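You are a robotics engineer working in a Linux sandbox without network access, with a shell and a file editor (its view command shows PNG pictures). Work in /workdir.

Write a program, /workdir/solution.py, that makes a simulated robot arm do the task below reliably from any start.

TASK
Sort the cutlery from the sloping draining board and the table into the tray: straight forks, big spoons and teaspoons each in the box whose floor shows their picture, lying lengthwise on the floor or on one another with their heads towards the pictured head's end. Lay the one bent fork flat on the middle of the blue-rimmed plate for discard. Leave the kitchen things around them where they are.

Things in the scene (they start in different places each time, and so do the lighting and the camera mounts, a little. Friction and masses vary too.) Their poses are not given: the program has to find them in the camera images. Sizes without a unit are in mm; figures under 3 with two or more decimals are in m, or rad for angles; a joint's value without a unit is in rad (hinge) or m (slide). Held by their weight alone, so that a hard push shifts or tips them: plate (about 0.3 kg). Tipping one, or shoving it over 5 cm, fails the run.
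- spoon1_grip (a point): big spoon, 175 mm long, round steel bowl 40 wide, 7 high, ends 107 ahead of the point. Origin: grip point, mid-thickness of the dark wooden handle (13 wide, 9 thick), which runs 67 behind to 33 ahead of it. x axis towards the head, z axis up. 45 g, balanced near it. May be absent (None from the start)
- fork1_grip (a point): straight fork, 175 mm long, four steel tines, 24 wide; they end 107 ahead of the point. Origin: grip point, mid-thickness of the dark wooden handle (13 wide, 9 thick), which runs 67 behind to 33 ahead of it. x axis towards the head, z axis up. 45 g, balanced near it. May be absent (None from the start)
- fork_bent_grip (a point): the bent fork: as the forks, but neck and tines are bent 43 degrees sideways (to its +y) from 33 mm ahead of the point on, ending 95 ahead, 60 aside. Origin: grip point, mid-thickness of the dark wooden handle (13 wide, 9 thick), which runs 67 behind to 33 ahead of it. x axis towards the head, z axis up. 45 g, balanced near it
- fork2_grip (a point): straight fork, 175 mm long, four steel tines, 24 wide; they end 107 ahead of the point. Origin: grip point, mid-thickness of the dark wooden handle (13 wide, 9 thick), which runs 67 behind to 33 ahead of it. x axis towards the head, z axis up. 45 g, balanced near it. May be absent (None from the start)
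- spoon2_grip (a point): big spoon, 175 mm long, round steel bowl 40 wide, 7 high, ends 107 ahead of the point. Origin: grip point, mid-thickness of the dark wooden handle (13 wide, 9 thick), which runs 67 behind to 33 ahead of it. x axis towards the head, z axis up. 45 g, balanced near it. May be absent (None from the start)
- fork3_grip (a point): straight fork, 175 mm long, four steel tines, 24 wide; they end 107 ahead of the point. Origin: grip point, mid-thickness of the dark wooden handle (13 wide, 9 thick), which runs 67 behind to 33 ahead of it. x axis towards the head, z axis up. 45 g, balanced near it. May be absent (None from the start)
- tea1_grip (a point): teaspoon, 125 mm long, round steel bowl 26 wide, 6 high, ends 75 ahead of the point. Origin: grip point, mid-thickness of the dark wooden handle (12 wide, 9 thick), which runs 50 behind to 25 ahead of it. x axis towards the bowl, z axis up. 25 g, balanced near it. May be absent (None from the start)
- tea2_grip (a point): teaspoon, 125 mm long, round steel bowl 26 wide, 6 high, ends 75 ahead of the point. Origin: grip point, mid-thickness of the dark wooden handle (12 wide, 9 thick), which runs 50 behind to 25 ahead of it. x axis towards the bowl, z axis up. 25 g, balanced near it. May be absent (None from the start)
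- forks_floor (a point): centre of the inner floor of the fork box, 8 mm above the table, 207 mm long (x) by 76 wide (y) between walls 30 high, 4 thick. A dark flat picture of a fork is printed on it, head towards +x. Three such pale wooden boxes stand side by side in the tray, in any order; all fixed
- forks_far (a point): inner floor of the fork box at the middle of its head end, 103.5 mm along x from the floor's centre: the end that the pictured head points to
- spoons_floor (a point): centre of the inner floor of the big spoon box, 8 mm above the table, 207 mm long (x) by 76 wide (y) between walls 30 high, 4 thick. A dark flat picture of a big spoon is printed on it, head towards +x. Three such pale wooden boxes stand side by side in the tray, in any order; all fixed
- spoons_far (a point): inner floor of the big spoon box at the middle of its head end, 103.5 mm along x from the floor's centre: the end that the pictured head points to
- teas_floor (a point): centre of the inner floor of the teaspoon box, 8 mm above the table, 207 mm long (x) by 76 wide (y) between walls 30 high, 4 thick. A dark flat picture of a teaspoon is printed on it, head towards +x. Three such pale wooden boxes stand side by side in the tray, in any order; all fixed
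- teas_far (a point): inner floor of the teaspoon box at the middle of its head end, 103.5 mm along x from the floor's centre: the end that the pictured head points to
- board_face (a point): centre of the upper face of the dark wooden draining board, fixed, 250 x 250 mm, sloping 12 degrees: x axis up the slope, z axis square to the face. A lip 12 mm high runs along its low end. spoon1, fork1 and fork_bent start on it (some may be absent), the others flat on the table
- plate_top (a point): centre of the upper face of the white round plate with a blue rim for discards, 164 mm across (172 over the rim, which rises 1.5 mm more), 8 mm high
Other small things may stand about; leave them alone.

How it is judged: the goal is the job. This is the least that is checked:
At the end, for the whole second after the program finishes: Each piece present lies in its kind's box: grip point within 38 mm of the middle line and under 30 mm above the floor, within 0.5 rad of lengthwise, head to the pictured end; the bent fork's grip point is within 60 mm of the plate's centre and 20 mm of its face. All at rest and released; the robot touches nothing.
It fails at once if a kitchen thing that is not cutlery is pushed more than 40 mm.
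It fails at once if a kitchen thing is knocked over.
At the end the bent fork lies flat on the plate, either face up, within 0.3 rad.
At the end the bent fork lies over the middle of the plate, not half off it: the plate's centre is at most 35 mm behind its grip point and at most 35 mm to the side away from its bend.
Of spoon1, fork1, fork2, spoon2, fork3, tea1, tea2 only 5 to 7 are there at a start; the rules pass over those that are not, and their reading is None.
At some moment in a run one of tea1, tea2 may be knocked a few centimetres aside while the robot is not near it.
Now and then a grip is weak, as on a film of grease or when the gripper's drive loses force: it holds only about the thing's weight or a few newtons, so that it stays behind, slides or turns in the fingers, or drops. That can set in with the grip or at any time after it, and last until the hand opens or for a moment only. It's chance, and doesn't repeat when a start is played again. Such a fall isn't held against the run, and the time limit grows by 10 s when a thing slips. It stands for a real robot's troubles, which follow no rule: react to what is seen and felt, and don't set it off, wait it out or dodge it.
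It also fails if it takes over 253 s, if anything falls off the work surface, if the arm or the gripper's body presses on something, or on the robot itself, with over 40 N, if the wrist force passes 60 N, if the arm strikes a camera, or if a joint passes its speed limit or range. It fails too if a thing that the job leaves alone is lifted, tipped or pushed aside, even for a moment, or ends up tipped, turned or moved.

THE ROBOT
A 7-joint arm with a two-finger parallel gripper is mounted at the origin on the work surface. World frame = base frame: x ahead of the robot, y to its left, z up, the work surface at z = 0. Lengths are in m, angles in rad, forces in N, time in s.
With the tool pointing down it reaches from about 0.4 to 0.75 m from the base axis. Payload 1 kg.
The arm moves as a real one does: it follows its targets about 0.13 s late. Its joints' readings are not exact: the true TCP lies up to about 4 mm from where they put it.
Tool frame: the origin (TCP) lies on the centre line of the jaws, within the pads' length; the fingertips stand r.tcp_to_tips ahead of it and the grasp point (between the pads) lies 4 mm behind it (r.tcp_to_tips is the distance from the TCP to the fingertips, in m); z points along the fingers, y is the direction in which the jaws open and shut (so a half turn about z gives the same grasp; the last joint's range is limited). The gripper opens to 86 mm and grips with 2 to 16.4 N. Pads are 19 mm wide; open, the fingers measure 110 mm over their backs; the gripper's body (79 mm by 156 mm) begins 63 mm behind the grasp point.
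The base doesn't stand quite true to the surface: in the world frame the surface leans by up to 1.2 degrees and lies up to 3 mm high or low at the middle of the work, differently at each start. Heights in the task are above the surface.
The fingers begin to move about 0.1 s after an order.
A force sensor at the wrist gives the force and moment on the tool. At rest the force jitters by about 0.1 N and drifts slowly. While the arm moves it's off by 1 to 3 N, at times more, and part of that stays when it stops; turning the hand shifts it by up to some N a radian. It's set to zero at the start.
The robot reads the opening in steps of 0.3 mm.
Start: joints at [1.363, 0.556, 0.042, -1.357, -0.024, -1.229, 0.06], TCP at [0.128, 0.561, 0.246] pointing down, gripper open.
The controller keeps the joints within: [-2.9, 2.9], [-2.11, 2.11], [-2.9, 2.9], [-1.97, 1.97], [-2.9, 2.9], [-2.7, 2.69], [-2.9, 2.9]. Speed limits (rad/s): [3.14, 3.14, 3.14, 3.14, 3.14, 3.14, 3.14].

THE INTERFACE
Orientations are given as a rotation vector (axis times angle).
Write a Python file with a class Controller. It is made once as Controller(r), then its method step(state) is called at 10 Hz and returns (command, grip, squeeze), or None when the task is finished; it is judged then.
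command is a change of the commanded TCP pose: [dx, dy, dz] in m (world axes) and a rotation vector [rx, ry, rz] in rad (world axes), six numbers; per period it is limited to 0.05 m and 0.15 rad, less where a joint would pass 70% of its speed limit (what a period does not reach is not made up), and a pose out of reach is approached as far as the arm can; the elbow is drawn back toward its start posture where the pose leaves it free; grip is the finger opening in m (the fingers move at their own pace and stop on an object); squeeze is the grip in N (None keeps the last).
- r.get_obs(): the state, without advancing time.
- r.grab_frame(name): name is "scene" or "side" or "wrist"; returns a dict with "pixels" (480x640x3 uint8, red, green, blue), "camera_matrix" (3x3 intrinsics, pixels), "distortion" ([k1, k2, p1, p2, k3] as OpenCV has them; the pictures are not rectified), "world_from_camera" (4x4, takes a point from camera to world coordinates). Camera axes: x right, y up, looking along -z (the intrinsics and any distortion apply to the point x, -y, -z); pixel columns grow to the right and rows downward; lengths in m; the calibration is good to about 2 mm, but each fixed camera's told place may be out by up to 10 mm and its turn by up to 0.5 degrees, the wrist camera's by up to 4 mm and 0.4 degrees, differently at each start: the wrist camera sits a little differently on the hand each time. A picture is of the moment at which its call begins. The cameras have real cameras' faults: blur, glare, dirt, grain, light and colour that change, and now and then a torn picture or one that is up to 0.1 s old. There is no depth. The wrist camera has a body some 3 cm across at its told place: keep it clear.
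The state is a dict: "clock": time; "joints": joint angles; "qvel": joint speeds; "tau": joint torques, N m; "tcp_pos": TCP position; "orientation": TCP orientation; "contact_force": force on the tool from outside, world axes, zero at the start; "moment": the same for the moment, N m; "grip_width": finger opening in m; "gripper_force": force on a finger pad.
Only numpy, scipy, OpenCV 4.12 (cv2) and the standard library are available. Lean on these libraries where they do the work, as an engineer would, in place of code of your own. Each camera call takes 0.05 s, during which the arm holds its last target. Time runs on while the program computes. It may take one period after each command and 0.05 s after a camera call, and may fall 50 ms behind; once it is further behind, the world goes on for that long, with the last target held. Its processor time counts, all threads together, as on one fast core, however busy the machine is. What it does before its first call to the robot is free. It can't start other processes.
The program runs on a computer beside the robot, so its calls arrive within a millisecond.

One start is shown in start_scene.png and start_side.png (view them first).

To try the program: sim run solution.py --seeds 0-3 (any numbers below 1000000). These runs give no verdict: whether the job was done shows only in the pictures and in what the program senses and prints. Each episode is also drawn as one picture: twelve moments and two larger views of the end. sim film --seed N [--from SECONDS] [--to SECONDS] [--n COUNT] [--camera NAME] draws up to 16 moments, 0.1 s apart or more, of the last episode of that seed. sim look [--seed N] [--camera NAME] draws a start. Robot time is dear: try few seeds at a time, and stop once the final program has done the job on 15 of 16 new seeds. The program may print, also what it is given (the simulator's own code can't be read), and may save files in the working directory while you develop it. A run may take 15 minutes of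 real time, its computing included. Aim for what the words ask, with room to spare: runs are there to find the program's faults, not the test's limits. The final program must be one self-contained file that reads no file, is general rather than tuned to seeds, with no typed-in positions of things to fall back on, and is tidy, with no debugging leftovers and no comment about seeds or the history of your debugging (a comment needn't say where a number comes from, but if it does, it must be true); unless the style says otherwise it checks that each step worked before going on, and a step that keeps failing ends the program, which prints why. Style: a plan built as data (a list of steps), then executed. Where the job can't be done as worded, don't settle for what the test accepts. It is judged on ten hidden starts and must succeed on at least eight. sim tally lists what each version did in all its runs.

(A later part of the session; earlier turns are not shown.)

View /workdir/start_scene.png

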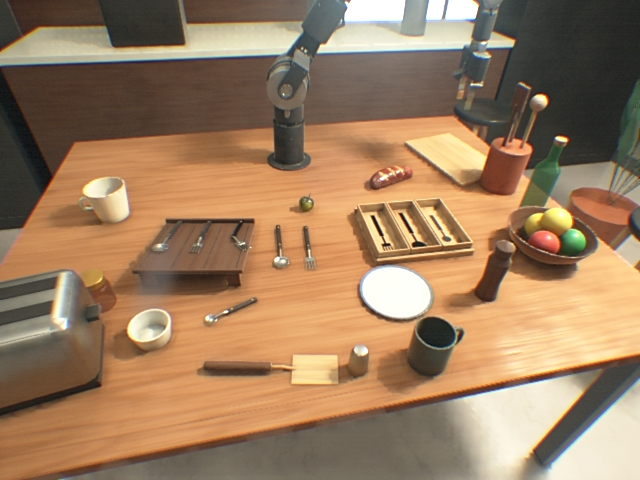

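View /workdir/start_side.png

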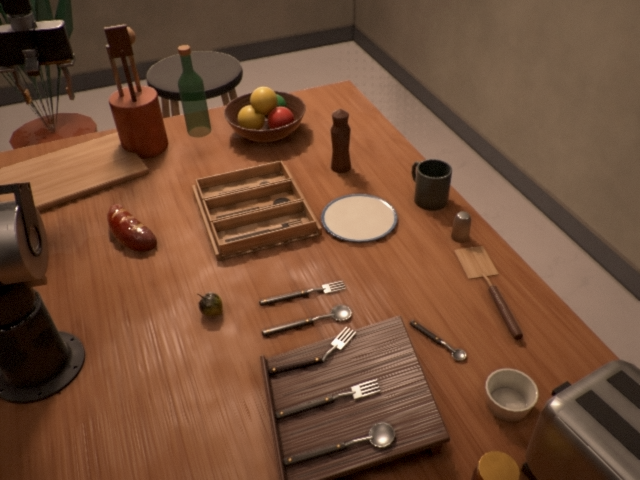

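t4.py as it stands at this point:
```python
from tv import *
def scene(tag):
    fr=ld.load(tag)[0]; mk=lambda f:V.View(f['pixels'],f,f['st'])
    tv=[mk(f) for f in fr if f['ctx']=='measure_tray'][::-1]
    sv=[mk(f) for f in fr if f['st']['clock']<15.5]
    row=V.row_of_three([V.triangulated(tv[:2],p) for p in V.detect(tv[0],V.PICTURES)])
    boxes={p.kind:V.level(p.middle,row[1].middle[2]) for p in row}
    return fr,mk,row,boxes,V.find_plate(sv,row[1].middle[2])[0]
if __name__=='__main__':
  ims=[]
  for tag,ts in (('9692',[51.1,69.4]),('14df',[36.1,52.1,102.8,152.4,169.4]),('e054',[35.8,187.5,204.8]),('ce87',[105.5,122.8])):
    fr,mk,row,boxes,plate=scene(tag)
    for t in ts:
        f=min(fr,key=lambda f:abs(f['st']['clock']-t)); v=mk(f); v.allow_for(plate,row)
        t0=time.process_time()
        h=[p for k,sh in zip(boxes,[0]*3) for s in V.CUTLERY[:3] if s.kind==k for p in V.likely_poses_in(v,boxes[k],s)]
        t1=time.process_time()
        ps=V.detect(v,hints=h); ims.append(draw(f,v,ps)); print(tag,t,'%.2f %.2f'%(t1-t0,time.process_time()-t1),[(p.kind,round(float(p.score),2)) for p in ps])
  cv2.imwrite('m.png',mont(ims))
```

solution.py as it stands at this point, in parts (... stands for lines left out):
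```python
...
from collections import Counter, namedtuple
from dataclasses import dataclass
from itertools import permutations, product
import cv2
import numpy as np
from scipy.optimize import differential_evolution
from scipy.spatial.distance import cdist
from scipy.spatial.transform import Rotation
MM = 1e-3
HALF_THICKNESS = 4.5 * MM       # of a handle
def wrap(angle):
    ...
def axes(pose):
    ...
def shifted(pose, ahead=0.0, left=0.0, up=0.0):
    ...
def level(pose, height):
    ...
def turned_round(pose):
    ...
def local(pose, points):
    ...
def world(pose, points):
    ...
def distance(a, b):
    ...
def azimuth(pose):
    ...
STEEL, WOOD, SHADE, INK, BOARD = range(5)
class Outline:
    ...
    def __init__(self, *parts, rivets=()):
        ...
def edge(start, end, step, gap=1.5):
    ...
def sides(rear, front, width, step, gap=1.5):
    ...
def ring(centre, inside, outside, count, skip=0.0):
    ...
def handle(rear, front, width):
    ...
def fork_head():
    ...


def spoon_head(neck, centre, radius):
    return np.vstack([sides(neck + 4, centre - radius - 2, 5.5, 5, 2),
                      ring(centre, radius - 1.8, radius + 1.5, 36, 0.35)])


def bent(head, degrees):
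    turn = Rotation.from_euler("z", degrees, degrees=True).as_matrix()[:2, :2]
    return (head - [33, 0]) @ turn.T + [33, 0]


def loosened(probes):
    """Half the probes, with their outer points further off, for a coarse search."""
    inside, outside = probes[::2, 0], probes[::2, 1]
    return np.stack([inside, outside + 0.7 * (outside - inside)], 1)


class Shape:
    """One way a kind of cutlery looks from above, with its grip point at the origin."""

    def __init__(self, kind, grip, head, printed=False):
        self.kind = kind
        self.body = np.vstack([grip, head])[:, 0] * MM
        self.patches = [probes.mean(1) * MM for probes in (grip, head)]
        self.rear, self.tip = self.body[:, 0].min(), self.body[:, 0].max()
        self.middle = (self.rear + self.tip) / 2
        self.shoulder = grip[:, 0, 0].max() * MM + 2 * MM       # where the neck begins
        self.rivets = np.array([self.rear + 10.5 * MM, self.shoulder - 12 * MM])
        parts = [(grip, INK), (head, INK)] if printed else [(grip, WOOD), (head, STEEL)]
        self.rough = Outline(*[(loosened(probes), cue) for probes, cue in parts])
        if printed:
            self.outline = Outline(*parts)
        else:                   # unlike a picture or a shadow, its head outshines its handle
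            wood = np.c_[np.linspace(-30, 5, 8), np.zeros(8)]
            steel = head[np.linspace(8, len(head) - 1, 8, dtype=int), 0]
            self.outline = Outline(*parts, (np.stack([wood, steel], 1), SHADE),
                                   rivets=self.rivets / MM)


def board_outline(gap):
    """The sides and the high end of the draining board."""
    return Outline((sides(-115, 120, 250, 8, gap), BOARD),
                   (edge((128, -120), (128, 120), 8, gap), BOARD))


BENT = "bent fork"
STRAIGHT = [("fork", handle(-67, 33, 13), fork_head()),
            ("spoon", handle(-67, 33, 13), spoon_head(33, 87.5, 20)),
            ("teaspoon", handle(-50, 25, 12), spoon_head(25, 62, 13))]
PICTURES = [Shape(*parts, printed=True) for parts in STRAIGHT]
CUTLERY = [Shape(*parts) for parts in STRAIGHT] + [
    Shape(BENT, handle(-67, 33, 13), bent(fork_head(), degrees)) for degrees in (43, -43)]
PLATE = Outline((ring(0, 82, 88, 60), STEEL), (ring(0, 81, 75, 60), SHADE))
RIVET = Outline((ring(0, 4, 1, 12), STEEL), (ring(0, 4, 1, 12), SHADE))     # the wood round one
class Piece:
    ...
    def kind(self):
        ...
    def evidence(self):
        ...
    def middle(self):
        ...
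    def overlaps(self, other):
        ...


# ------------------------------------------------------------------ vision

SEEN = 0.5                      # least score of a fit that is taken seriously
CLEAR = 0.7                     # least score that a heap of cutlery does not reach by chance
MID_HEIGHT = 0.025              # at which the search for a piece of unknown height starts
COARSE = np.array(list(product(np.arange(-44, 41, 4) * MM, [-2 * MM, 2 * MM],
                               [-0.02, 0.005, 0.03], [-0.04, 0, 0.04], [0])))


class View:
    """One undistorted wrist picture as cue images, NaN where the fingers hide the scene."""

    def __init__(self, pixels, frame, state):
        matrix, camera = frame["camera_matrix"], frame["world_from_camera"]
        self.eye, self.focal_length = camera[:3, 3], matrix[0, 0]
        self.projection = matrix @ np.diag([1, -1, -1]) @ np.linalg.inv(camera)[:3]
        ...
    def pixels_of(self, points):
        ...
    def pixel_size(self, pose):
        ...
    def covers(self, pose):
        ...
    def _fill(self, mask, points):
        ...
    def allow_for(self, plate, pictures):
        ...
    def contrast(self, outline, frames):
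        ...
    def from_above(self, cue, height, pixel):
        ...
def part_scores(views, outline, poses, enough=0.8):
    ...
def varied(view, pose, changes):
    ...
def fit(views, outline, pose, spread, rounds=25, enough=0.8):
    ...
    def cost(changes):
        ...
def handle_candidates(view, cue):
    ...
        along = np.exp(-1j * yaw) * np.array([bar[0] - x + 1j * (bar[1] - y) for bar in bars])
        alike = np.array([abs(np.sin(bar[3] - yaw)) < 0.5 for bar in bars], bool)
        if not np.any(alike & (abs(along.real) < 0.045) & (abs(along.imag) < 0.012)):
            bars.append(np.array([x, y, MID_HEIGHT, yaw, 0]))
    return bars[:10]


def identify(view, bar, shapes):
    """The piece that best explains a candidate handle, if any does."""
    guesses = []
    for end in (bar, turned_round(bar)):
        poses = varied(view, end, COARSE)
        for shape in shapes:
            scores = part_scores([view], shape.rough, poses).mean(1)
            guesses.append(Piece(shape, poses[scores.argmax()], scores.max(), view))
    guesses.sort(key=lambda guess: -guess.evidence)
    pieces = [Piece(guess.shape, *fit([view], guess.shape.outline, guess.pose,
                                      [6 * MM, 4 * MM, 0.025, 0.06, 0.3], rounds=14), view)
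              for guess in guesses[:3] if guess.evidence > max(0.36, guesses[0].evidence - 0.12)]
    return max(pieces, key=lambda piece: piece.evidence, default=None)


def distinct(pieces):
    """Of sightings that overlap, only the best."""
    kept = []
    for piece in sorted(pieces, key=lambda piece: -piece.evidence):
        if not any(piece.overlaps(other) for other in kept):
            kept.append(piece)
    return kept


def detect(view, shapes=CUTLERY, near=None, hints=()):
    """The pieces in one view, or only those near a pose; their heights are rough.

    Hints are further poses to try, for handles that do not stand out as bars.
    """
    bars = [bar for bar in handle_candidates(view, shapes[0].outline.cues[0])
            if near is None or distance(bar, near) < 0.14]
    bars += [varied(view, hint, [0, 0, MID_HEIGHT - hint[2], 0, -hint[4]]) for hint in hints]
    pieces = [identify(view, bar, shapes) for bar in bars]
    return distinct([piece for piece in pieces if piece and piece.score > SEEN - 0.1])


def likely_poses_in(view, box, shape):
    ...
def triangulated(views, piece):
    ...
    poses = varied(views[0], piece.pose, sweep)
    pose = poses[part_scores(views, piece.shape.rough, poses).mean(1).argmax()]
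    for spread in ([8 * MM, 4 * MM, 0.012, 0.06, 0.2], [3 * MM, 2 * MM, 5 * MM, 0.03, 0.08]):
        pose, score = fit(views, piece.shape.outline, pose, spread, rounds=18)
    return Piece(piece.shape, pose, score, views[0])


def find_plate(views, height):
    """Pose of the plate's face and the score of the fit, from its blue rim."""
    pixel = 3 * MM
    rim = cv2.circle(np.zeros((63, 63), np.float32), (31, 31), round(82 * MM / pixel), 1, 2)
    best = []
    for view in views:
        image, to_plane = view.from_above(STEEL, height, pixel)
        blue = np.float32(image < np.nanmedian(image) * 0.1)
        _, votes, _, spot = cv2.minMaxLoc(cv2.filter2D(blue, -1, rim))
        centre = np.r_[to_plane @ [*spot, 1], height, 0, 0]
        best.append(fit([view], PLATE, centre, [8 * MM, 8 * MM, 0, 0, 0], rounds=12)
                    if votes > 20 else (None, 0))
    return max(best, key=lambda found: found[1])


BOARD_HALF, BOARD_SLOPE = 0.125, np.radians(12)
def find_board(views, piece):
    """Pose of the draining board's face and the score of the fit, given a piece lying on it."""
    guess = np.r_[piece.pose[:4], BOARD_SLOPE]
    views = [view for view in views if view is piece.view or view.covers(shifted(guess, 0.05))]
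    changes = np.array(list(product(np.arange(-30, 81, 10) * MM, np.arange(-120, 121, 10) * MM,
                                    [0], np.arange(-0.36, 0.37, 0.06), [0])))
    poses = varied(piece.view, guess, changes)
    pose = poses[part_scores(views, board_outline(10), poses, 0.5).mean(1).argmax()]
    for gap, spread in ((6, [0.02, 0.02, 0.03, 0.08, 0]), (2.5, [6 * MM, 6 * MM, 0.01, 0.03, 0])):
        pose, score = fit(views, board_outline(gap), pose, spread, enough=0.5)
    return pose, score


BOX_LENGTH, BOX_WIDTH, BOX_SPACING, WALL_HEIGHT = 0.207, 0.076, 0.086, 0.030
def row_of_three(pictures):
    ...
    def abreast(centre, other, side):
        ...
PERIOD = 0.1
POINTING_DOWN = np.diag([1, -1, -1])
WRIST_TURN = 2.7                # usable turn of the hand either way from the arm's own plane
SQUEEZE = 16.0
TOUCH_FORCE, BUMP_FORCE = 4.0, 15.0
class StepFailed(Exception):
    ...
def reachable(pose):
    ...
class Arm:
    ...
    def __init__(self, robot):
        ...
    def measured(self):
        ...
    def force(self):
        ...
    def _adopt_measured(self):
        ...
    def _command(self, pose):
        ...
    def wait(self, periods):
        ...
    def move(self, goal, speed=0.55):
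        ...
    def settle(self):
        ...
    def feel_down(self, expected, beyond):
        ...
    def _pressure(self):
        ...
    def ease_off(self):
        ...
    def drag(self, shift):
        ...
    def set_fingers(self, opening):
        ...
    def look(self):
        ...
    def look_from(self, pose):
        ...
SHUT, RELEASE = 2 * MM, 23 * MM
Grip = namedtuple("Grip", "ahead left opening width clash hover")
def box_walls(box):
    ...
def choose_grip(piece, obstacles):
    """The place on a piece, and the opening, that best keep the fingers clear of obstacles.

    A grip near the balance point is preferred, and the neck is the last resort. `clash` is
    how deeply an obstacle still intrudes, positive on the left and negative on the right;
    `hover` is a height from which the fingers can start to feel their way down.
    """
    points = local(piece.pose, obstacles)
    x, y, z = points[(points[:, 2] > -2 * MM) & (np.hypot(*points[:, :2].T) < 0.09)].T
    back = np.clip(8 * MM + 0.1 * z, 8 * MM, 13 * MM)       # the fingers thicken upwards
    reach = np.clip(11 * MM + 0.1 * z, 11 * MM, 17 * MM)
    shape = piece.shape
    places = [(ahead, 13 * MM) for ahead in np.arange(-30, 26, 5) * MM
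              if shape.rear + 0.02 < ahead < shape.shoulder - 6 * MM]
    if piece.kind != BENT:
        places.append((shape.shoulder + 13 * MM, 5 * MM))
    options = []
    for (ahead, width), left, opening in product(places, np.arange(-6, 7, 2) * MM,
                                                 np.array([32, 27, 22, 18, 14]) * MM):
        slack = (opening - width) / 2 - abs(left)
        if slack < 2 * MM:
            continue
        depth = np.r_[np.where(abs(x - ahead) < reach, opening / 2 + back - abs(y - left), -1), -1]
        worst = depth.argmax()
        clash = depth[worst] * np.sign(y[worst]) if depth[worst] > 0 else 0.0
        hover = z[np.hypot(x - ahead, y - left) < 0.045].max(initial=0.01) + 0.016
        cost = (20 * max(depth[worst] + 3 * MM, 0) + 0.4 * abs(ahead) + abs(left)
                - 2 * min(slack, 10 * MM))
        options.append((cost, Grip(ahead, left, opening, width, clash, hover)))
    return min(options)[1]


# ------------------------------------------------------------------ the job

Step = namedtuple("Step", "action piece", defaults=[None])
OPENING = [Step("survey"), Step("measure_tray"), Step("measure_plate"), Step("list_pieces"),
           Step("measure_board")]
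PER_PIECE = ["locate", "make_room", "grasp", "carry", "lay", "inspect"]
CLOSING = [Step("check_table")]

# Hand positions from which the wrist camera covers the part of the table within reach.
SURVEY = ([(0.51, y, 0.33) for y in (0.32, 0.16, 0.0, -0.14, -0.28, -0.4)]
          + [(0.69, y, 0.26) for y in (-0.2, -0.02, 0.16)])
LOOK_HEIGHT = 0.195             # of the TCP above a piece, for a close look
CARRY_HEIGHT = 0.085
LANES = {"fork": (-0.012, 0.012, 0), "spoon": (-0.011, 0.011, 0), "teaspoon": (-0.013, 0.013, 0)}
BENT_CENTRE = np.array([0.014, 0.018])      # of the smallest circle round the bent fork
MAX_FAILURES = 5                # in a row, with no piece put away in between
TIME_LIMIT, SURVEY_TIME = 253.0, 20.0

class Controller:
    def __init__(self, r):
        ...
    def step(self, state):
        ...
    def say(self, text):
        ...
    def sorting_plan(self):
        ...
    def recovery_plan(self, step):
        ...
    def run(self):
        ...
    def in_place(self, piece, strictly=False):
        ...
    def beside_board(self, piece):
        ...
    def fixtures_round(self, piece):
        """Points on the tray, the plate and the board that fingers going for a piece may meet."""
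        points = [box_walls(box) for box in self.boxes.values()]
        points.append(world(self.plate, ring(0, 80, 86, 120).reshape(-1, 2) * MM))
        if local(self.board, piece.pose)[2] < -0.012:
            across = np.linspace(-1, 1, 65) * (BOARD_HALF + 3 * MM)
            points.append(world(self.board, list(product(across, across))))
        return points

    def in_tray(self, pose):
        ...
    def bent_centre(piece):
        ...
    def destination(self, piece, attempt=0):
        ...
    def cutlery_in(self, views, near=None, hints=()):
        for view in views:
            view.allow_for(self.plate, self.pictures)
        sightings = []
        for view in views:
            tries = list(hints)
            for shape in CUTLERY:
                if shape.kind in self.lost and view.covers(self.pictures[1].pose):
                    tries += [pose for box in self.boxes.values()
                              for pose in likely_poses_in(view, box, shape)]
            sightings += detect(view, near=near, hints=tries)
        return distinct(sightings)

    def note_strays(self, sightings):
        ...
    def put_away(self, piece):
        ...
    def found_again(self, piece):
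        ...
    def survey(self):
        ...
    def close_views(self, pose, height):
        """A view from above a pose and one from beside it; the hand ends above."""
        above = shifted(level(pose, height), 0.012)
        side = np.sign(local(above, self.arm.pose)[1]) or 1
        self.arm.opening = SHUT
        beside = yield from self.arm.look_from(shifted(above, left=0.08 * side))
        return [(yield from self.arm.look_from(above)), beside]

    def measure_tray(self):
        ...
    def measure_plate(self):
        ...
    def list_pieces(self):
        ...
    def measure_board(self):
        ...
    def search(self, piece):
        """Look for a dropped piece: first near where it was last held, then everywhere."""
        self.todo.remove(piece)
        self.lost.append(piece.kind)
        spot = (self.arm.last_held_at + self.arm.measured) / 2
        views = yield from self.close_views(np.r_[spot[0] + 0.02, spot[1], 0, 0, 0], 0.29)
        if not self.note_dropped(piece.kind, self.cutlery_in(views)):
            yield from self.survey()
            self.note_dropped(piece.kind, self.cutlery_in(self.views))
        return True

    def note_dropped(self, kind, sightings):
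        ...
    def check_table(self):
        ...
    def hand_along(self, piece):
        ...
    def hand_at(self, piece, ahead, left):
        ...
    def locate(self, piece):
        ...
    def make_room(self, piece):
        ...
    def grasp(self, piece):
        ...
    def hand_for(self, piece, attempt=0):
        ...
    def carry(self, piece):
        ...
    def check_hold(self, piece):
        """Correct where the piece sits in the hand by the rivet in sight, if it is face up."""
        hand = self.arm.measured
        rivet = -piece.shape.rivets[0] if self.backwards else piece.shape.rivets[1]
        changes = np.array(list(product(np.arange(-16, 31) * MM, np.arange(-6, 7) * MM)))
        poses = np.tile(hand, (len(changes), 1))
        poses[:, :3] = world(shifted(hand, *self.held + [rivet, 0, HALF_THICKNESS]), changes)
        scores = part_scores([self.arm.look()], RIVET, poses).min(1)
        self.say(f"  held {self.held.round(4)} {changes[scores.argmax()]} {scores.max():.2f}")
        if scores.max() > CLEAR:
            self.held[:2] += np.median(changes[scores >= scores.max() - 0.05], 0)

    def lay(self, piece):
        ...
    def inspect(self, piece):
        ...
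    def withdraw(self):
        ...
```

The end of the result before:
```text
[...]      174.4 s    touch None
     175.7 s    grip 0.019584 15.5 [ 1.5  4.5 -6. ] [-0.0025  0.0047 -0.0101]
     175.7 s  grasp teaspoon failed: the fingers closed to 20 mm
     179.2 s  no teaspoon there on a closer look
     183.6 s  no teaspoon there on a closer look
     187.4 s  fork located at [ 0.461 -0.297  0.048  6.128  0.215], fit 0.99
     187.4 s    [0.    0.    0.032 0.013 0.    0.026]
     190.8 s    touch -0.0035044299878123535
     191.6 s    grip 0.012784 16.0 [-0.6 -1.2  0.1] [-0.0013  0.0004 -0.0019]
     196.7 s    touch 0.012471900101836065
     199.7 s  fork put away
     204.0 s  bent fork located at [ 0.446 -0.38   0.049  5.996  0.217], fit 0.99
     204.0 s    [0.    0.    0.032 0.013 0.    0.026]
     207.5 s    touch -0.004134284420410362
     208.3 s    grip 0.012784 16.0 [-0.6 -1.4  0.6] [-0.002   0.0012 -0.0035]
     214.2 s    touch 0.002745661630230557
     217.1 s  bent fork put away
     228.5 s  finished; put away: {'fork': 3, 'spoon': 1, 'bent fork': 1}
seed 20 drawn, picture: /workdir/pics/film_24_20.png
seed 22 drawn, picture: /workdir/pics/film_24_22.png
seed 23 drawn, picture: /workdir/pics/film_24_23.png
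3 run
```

```bash
cd /workdir; cat > pk2.py <<'E'
from t4 import *
ims=[]
for a in sys.argv[1:]:
    tag,ts=a.split(':'); fr,mk,row,boxes,plate=scene(tag)
    for t in ts.split(','):
        f=min(fr,key=lambda f:abs(f['st']['clock']-float(t))); v=mk(f); v.allow_for(plate,row); ps=V.detect(v)
        im=draw(f,v,ps,V.handle_candidates(v,V.WOOD)); cv2.putText(im,'%s %s %.1f'%(tag,f['ctx'],f['st']['clock']),(5,20),0,.7,(255,255,255),2); ims.append(im)
        print(tag,t,[(p.kind,V.part_scores([v],p.shape.outline,p.pose)[0].astype(float).round(2).tolist()) for p in ps])
cv2.imwrite('m.png',mont(ims))
E
python3 pk2.py 17ad:120.5,121.5,174.5 e72c:88.9,107,189.5 3cdd:89,107,118,151,169,178.5
```

View /workdir/m.png

```text
17ad 120.5 [('fork', [0.98, 0.82, 0.97]), ('spoon', [0.6, 0.99, 0.4]), ('bent fork', [0.54, 0.4, 0.44])]
17ad 121.5 [('fork', [0.98, 0.82, 0.97]), ('spoon', [0.6, 0.99, 0.4]), ('bent fork', [0.54, 0.4, 0.44])]
17ad 174.5 [('fork', [0.96, 0.74, 1.0]), ('spoon', [0.59, 0.69, 0.68])]
e72c 88.9 [('fork', [1.36, 0.99, 0.99]), ('fork', [0.9, 0.71, 0.97]), ('spoon', [1.26, 0.59, 0.42]), ('teaspoon', [0.71, 0.44, 0.68])]
e72c 107 [('spoon', [0.76, 0.79, 0.74]), ('fork', [0.46, 0.98, 0.46]), ('teaspoon', [0.73, 0.42, 0.72])]
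e72c 189.5 [('spoon', [1.27, 0.84, 0.83]), ('spoon', [0.4, 0.54, 0.69]), ('teaspoon', [0.73, 0.4, 0.71])]
3cdd 89 []
3cdd 107 [('fork', [1.39, 0.95, 1.0])]
3cdd 118 [('fork', [1.39, 0.95, 1.0]), ('teaspoon', [0.61, 0.55, 0.56])]
3cdd 151 [('fork', [0.91, 0.94, 0.99]), ('fork', [0.44, 0.43, 0.87])]
3cdd 169 [('fork', [1.39, 0.95, 1.0]), ('fork', [0.67, 0.62, 0.68]), ('spoon', [0.88, 0.56, 0.99])]
3cdd 178.5 [('fork', [1.36, 0.78, 0.93]), ('fork', [1.15, 0.76, 0.8]), ('teaspoon', [0.57, 0.45, 0.92])]
```

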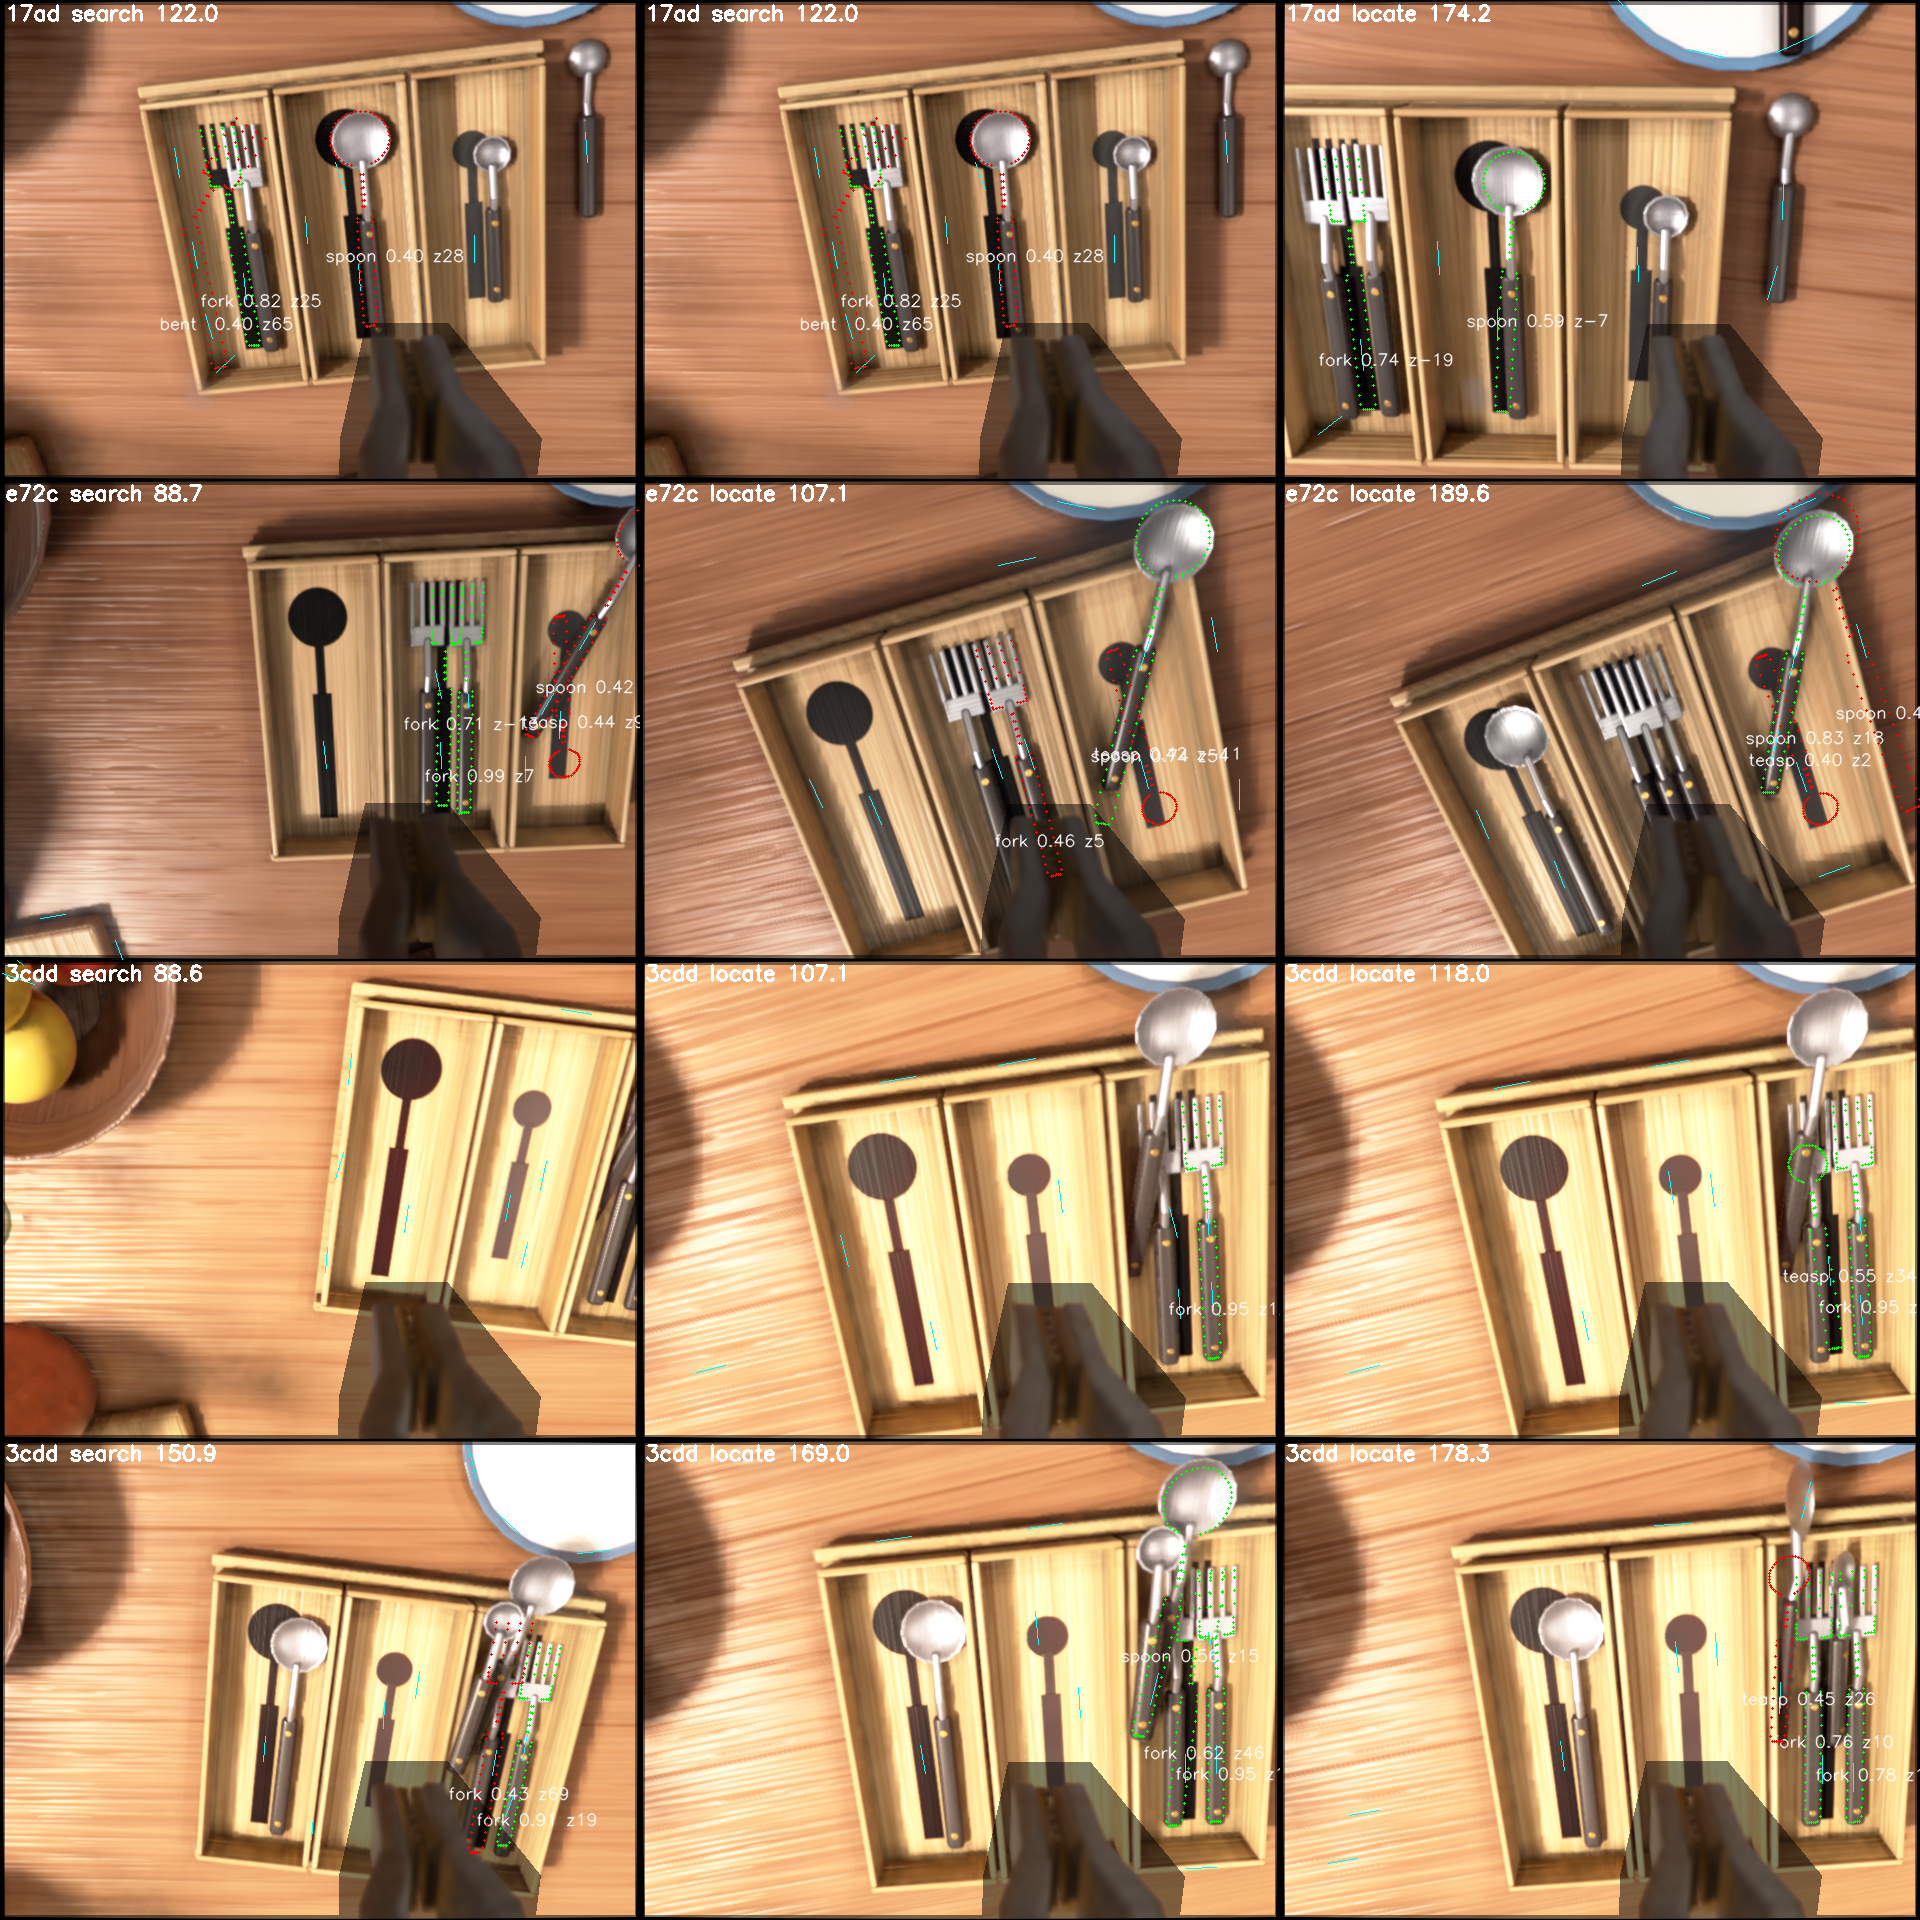

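```bash
cd /workdir; cat > t7.py <<'E'
from t4 import *
np.set_printoptions(suppress=True,precision=3)
fr,mk,row,boxes,plate=scene('17ad'); ims=[]
for f in [f for f in fr if 173<f['st']['clock']<176 and f['ctx']=='locate']:
    v=mk(f); v.allow_for(plate,row); sh=V.CUTLERY[2]
    g=np.array([.53,.09,.005,0.15,0])
    p,sc=V.fit([v],sh.rough,g,[.03,.02,.02,.3,.3],rounds=80); print(p,sc); p,sc=V.fit([v],sh.outline,p,[.01,.005,.02,.1,.3],rounds=60); print(p,V.part_scores([v],sh.outline,p))
    im=draw(f,v,[V.Piece(sh,p,sc,v)]); c=v.pixels_of(p[None,:3])[0].astype(int)
    for a in [im]+[cv2.cvtColor(np.uint8(np.clip(np.nan_to_num(v.cues[...,k]-11*k)*25+60,0,255)),cv2.COLOR_GRAY2BGR) for k in (0,1)]:
        ims.append(cv2.resize(cv2.getRectSubPix(a,(160,280),(float(c[0]),float(c[1]-20))),None,fx=2,fy=2))
cv2.imwrite('m.png',np.hstack(ims))
E
python3 t7.py
```

View /workdir/m.png

```text
[ 0.527  0.09  -0.003  0.097 -0.105] 0.98871785
[ 0.528  0.092  0.005  0.128 -0.008] [[0.991 0.992 0.28 ]]
[ 0.527  0.092 -0.004  0.115 -0.041] 0.9932408
[ 0.527  0.092  0.     0.124 -0.046] [[0.985 0.993 0.518]]
```

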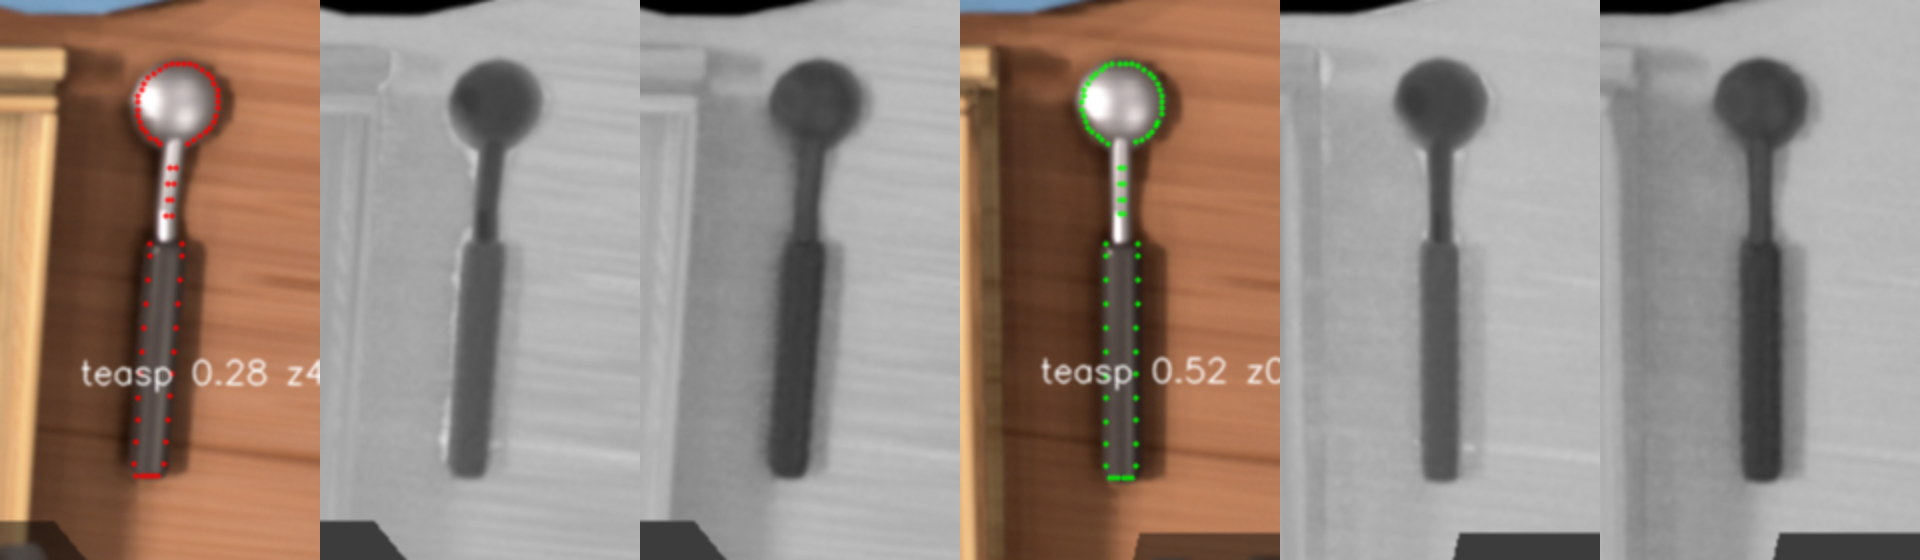

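```bash
cd /workdir; python3 - <<'E'
exec(open('ed.py').read())
rep('''def bent(head, degrees):
    turn = Rotation.from_euler("z", degrees, degrees=True).as_matrix()[:2, :2]
    return (head - [33, 0]) @ turn.T + [33, 0]
''','''def steel_spots(neck, centre, spread):
    """Points well inside the steel: three on the neck and five on the head."""
    return np.array([(neck + x, 0) for x in (10, 15, 20)]
                    + [(centre + x * spread, y * spread)
                       for x, y in ((0, 0), (1, 1), (1, -1), (-1, 1), (-1, -1))])


def bent(points, degrees):
    turn = Rotation.from_euler("z", degrees, degrees=True).as_matrix()[:2, :2]
    return (points - [33, 0]) @ turn.T + [33, 0]
''')
rep('''    """One way a kind of cutlery looks from above, with its grip point at the origin."""

    def __init__(self, kind, grip, head, printed=False):''','''    """One way a kind of cutlery looks from above, with its grip point at the origin.

    Without spots of steel it is the printed picture of that kind.
    """

    def __init__(self, kind, grip, head, steel=None):
        printed = steel is None''')
rep('''            steel = head[np.linspace(8, len(head) - 1, 8, dtype=int), 0]
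''','')
between('STRAIGHT = [','PLATE = ','''FORK = ("fork", handle(-67, 33, 13), fork_head(), steel_spots(33, 72, 4))
STRAIGHT = [FORK,
            ("spoon", handle(-67, 33, 13), spoon_head(33, 87.5, 20), steel_spots(33, 87.5, 7)),
            ("teaspoon", handle(-50, 25, 12), spoon_head(25, 62, 13), steel_spots(25, 62, 4))]
PICTURES = [Shape(*parts[:3]) for parts in STRAIGHT]
CUTLERY = [Shape(*parts) for parts in STRAIGHT] + [
    Shape(BENT, FORK[1], bent(FORK[2], degrees), bent(FORK[3], degrees))
    for degrees in (43, -43)]                   # face up and face down
''')
between('COARSE = np','class View','''

def grid(*ranges):
    return np.array(list(product(*ranges)))


# Changes (ahead, left, up, yaw, pitch) that are tried from a bar, and from a pose known roughly.
FROM_BAR = grid(np.arange(-44, 41, 4) * MM, [-2 * MM, 2 * MM], [-0.02, 0.005, 0.03],
                [-0.04, 0, 0.04], [0])
FROM_HINT = grid(np.arange(-15, 16, 3) * MM, np.arange(-6, 7, 3) * MM, [-0.012, 0, 0.012],
                 [-0.05, 0, 0.05], [-0.2, 0, 0.2])


''')
between('def identify(','def distinct','''def identify(view, poses, shapes):
    """The piece that fits best near any of the poses, if any does."""
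    guesses = []
    for shape, batch in product(shapes, poses):
        scores = part_scores([view], shape.rough, batch).mean(1)
        guesses.append(Piece(shape, batch[scores.argmax()], scores.max(), view))
    guesses.sort(key=lambda guess: -guess.evidence)
    pieces = [Piece(guess.shape, *fit([view], guess.shape.outline, guess.pose,
                                      [8 * MM, 4 * MM, 0.025, 0.06, 0.3], rounds=16), view)
              for guess in guesses[:3] if guess.evidence > max(0.36, guesses[0].evidence - 0.12)]
    return max(pieces, key=lambda piece: piece.evidence, default=None)


''')
between('def detect(','def find_plate','''def detect(view, shapes=CUTLERY, near=None, hints=(), leaning=False):
    """The pieces in one view, or only those near a pose; their heights are rough.

    Hints are poses at which to try as well, for handles that do not stand out as bars.
    With `leaning`, the search takes in pieces propped up on something.
    """
    changes = np.vstack([FROM_BAR + [0, 0, 0, 0, pitch]
                         for pitch in ((-0.28, 0, 0.28) if leaning else (0,))])
    tries = [[varied(view, end, changes) for end in (bar, turned_round(bar))]
             for bar in handle_candidates(view, shapes[0].outline.cues[0])
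             if near is None or distance(bar, near) < 0.14]
    tries += [[varied(view, hint, FROM_HINT)] for hint in hints]
    pieces = [identify(view, poses, shapes) for poses in tries]
    return distinct([piece for piece in pieces if piece and piece.score > SEEN - 0.1])


def likely_poses_in(view, box, shape):
    """The poses at which a shape fits best in a box, each way round: flat, and leaning out."""
    across, turns = np.arange(-36, 37, 4) * MM, np.arange(-0.4, 0.41, 0.05)
    flat = grid(np.arange(-40, 41, 5) * MM, across, [8 * MM], turns, [0])
    leaning = grid(np.arange(15, 81, 5) * MM, across, [0.024], turns, [0.24])
    for end, changes in product((box, turned_round(box)), (flat, leaning)):
        poses = varied(view, shifted(end, -shape.middle), changes)
        scores = part_scores([view], shape.rough, poses).mean(1)
        if scores.max() > SEEN:
            yield poses[scores.argmax()]


def triangulated(views, piece):
    """A piece seen in the first view, with its height and slope fixed by the others."""
    sweep = grid(np.arange(-12, 13, 4) * MM, [0], np.arange(-48, 49, 4) * MM, [-0.02, 0, 0.02],
                 np.arange(-0.4, 0.41, 0.1))
    poses = varied(views[0], piece.pose, sweep)
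    pose = poses[part_scores(views, piece.shape.rough, poses).mean(1).argmax()]
    for spread in ([8 * MM, 4 * MM, 0.012, 0.06, 0.2], [3 * MM, 2 * MM, 5 * MM, 0.03, 0.08]):
        pose, score = fit(views, piece.shape.outline, pose, spread, rounds=18)
    return Piece(piece.shape, pose, score, views[0])


''')
rep('''np.array(list(product(np.arange(-30, 81, 10) * MM, np.arange(-120, 121, 10) * MM,
                                    [0], np.arange(-0.36, 0.37, 0.06), [0])))''','''grid(np.arange(-30, 81, 10) * MM, np.arange(-120, 121, 10) * MM, [0],
                   np.arange(-0.36, 0.37, 0.06), [0])''')
rep('np.array(list(product(np.arange(-16, 31) * MM, np.arange(-6, 7) * MM)))','grid(np.arange(-16, 31) * MM, np.arange(-6, 7) * MM)')
rep('list(product(across, across))','grid(across, across)')
rep('detect(view, near=near, hints=tries)','detect(view, near=near, hints=tries, leaning=bool(self.lost))')
rep('LOOK_HEIGHT = 0.195 ','LOOK_HEIGHT = 0.22  ')
rep('above = shifted(level(pose, height), 0.012)','above = shifted(level(pose, height), 0.02)')
rep('''        spot = (self.arm.last_held_at + self.arm.measured) / 2
        views = yield from self.close_views(np.r_[spot[0] + 0.02, spot[1], 0, 0, 0], 0.29)
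''','''        spot = 0.7 * self.arm.last_held_at + 0.3 * self.arm.measured
        views = yield from self.close_views(np.r_[spot[0] + 0.02, spot[1], 0, 0, 0], 0.3)
''')
save()
E
cat > t8.py <<'E'
from t4 import *
np.set_printoptions(suppress=True,precision=3)
ims=[]
for tag,t,k in (('17ad',174.2,2),('e72c',107.1,1),('e72c',189.6,1),('3cdd',107.1,1),('3cdd',118,1),('3cdd',169,2),('e72c',88.7,1),('3cdd',88.6,1),('3cdd',150.9,2)):
    fr,mk,row,boxes,plate=scene(tag); i=int(np.argmin([abs(f['st']['clock']-t) for f in fr])); vs=[mk(fr[i+1]),mk(fr[i])]
    for v in vs: v.allow_for(plate,row)
    t0=time.process_time()
    ps=V.detect(vs[0],hints=[p for b in boxes.values() for p in V.likely_poses_in(vs[0],b,V.CUTLERY[k])],leaning=True)
    t1=time.process_time()
    tr=[V.triangulated(vs,p) for p in ps if p.kind==V.CUTLERY[k].kind]
    print(tag,t,'%.2f %.2f'%(t1-t0,time.process_time()-t1),[(p.kind,round(float(p.score),2)) for p in ps]); print('    ',[(p.pose,round(float(p.score),2)) for p in tr])
    ims.append(draw(fr[i+1],vs[0],tr))
cv2.imwrite('m.png',mont(ims))
E
OMP_NUM_THREADS=1 python3 t8.py
```

View /workdir/m.png

```text
17ad 174.2 1.13 0.13 [('spoon', 0.98), ('teaspoon', 0.99), ('teaspoon', 0.59)]
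     [(array([ 0.528,  0.092,  0.003,  0.127, -0.02 ]), 0.98), (array([ 0.466,  0.168,  0.005,  0.12 , -0.051]), 0.44)]
e72c 107.1 1.18 0.07 [('fork', 0.95), ('spoon', 0.82), ('teaspoon', 0.53)]
     [(array([0.509, 0.164, 0.027, 5.964, 0.24 ]), 0.74)]
e72c 189.6 1.26 0.14 [('fork', 0.84), ('spoon', 0.82), ('spoon', 0.57)]
     [(array([ 0.507,  0.163,  0.021, -0.327,  0.229]), 0.76), (array([0.596, 0.231, 0.084, 4.748, 0.004]), 0.28)]
3cdd 107.1 1.49 0.08 [('spoon', 0.83), ('fork', 0.58)]
     [(array([0.518, 0.199, 0.032, 6.019, 0.213]), 0.76)]
3cdd 118 1.35 0.21 [('spoon', 0.82), ('fork', 0.66), ('spoon', 0.42), ('spoon', 0.41)]
     [(array([0.515, 0.198, 0.026, 6.025, 0.236]), 0.71), (array([0.514, 0.185, 0.04 , 6.193, 0.128]), 0.51), (array([ 0.596,  0.248, -0.025,  4.61 ,  0.503]), 0.37)]
3cdd 169 1.53 0.06 [('fork', 0.74), ('teaspoon', 0.63), ('spoon', 0.42), ('spoon', 0.41), ('spoon', 0.41), ('fork', 0.4)]
     [(array([0.517, 0.206, 0.04 , 6.18 , 0.242]), 0.38)]
e72c 88.7 1.26 0.06 [('fork', 0.99), ('spoon', 0.85), ('fork', 0.65), ('teaspoon', 0.41)]
     [(array([ 0.509,  0.164,  0.026, -0.312,  0.246]), 0.75)]
3cdd 88.6 1.27 0.06 [('fork', 0.94), ('spoon', 0.6), ('fork', 0.54)]
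     [(array([0.52 , 0.198, 0.034, 6.107, 0.437]), 0.5)]
3cdd 150.9 1.28 0.11 [('spoon', 0.91), ('teaspoon', 0.7), ('spoon', 0.46), ('spoon', 0.41), ('teaspoon', 0.41)]
     [(array([0.517, 0.206, 0.04 , 6.185, 0.245]), 0.4), (array([0.485, 0.356, 0.023, 9.182, 0.675]), 0.4)]
```

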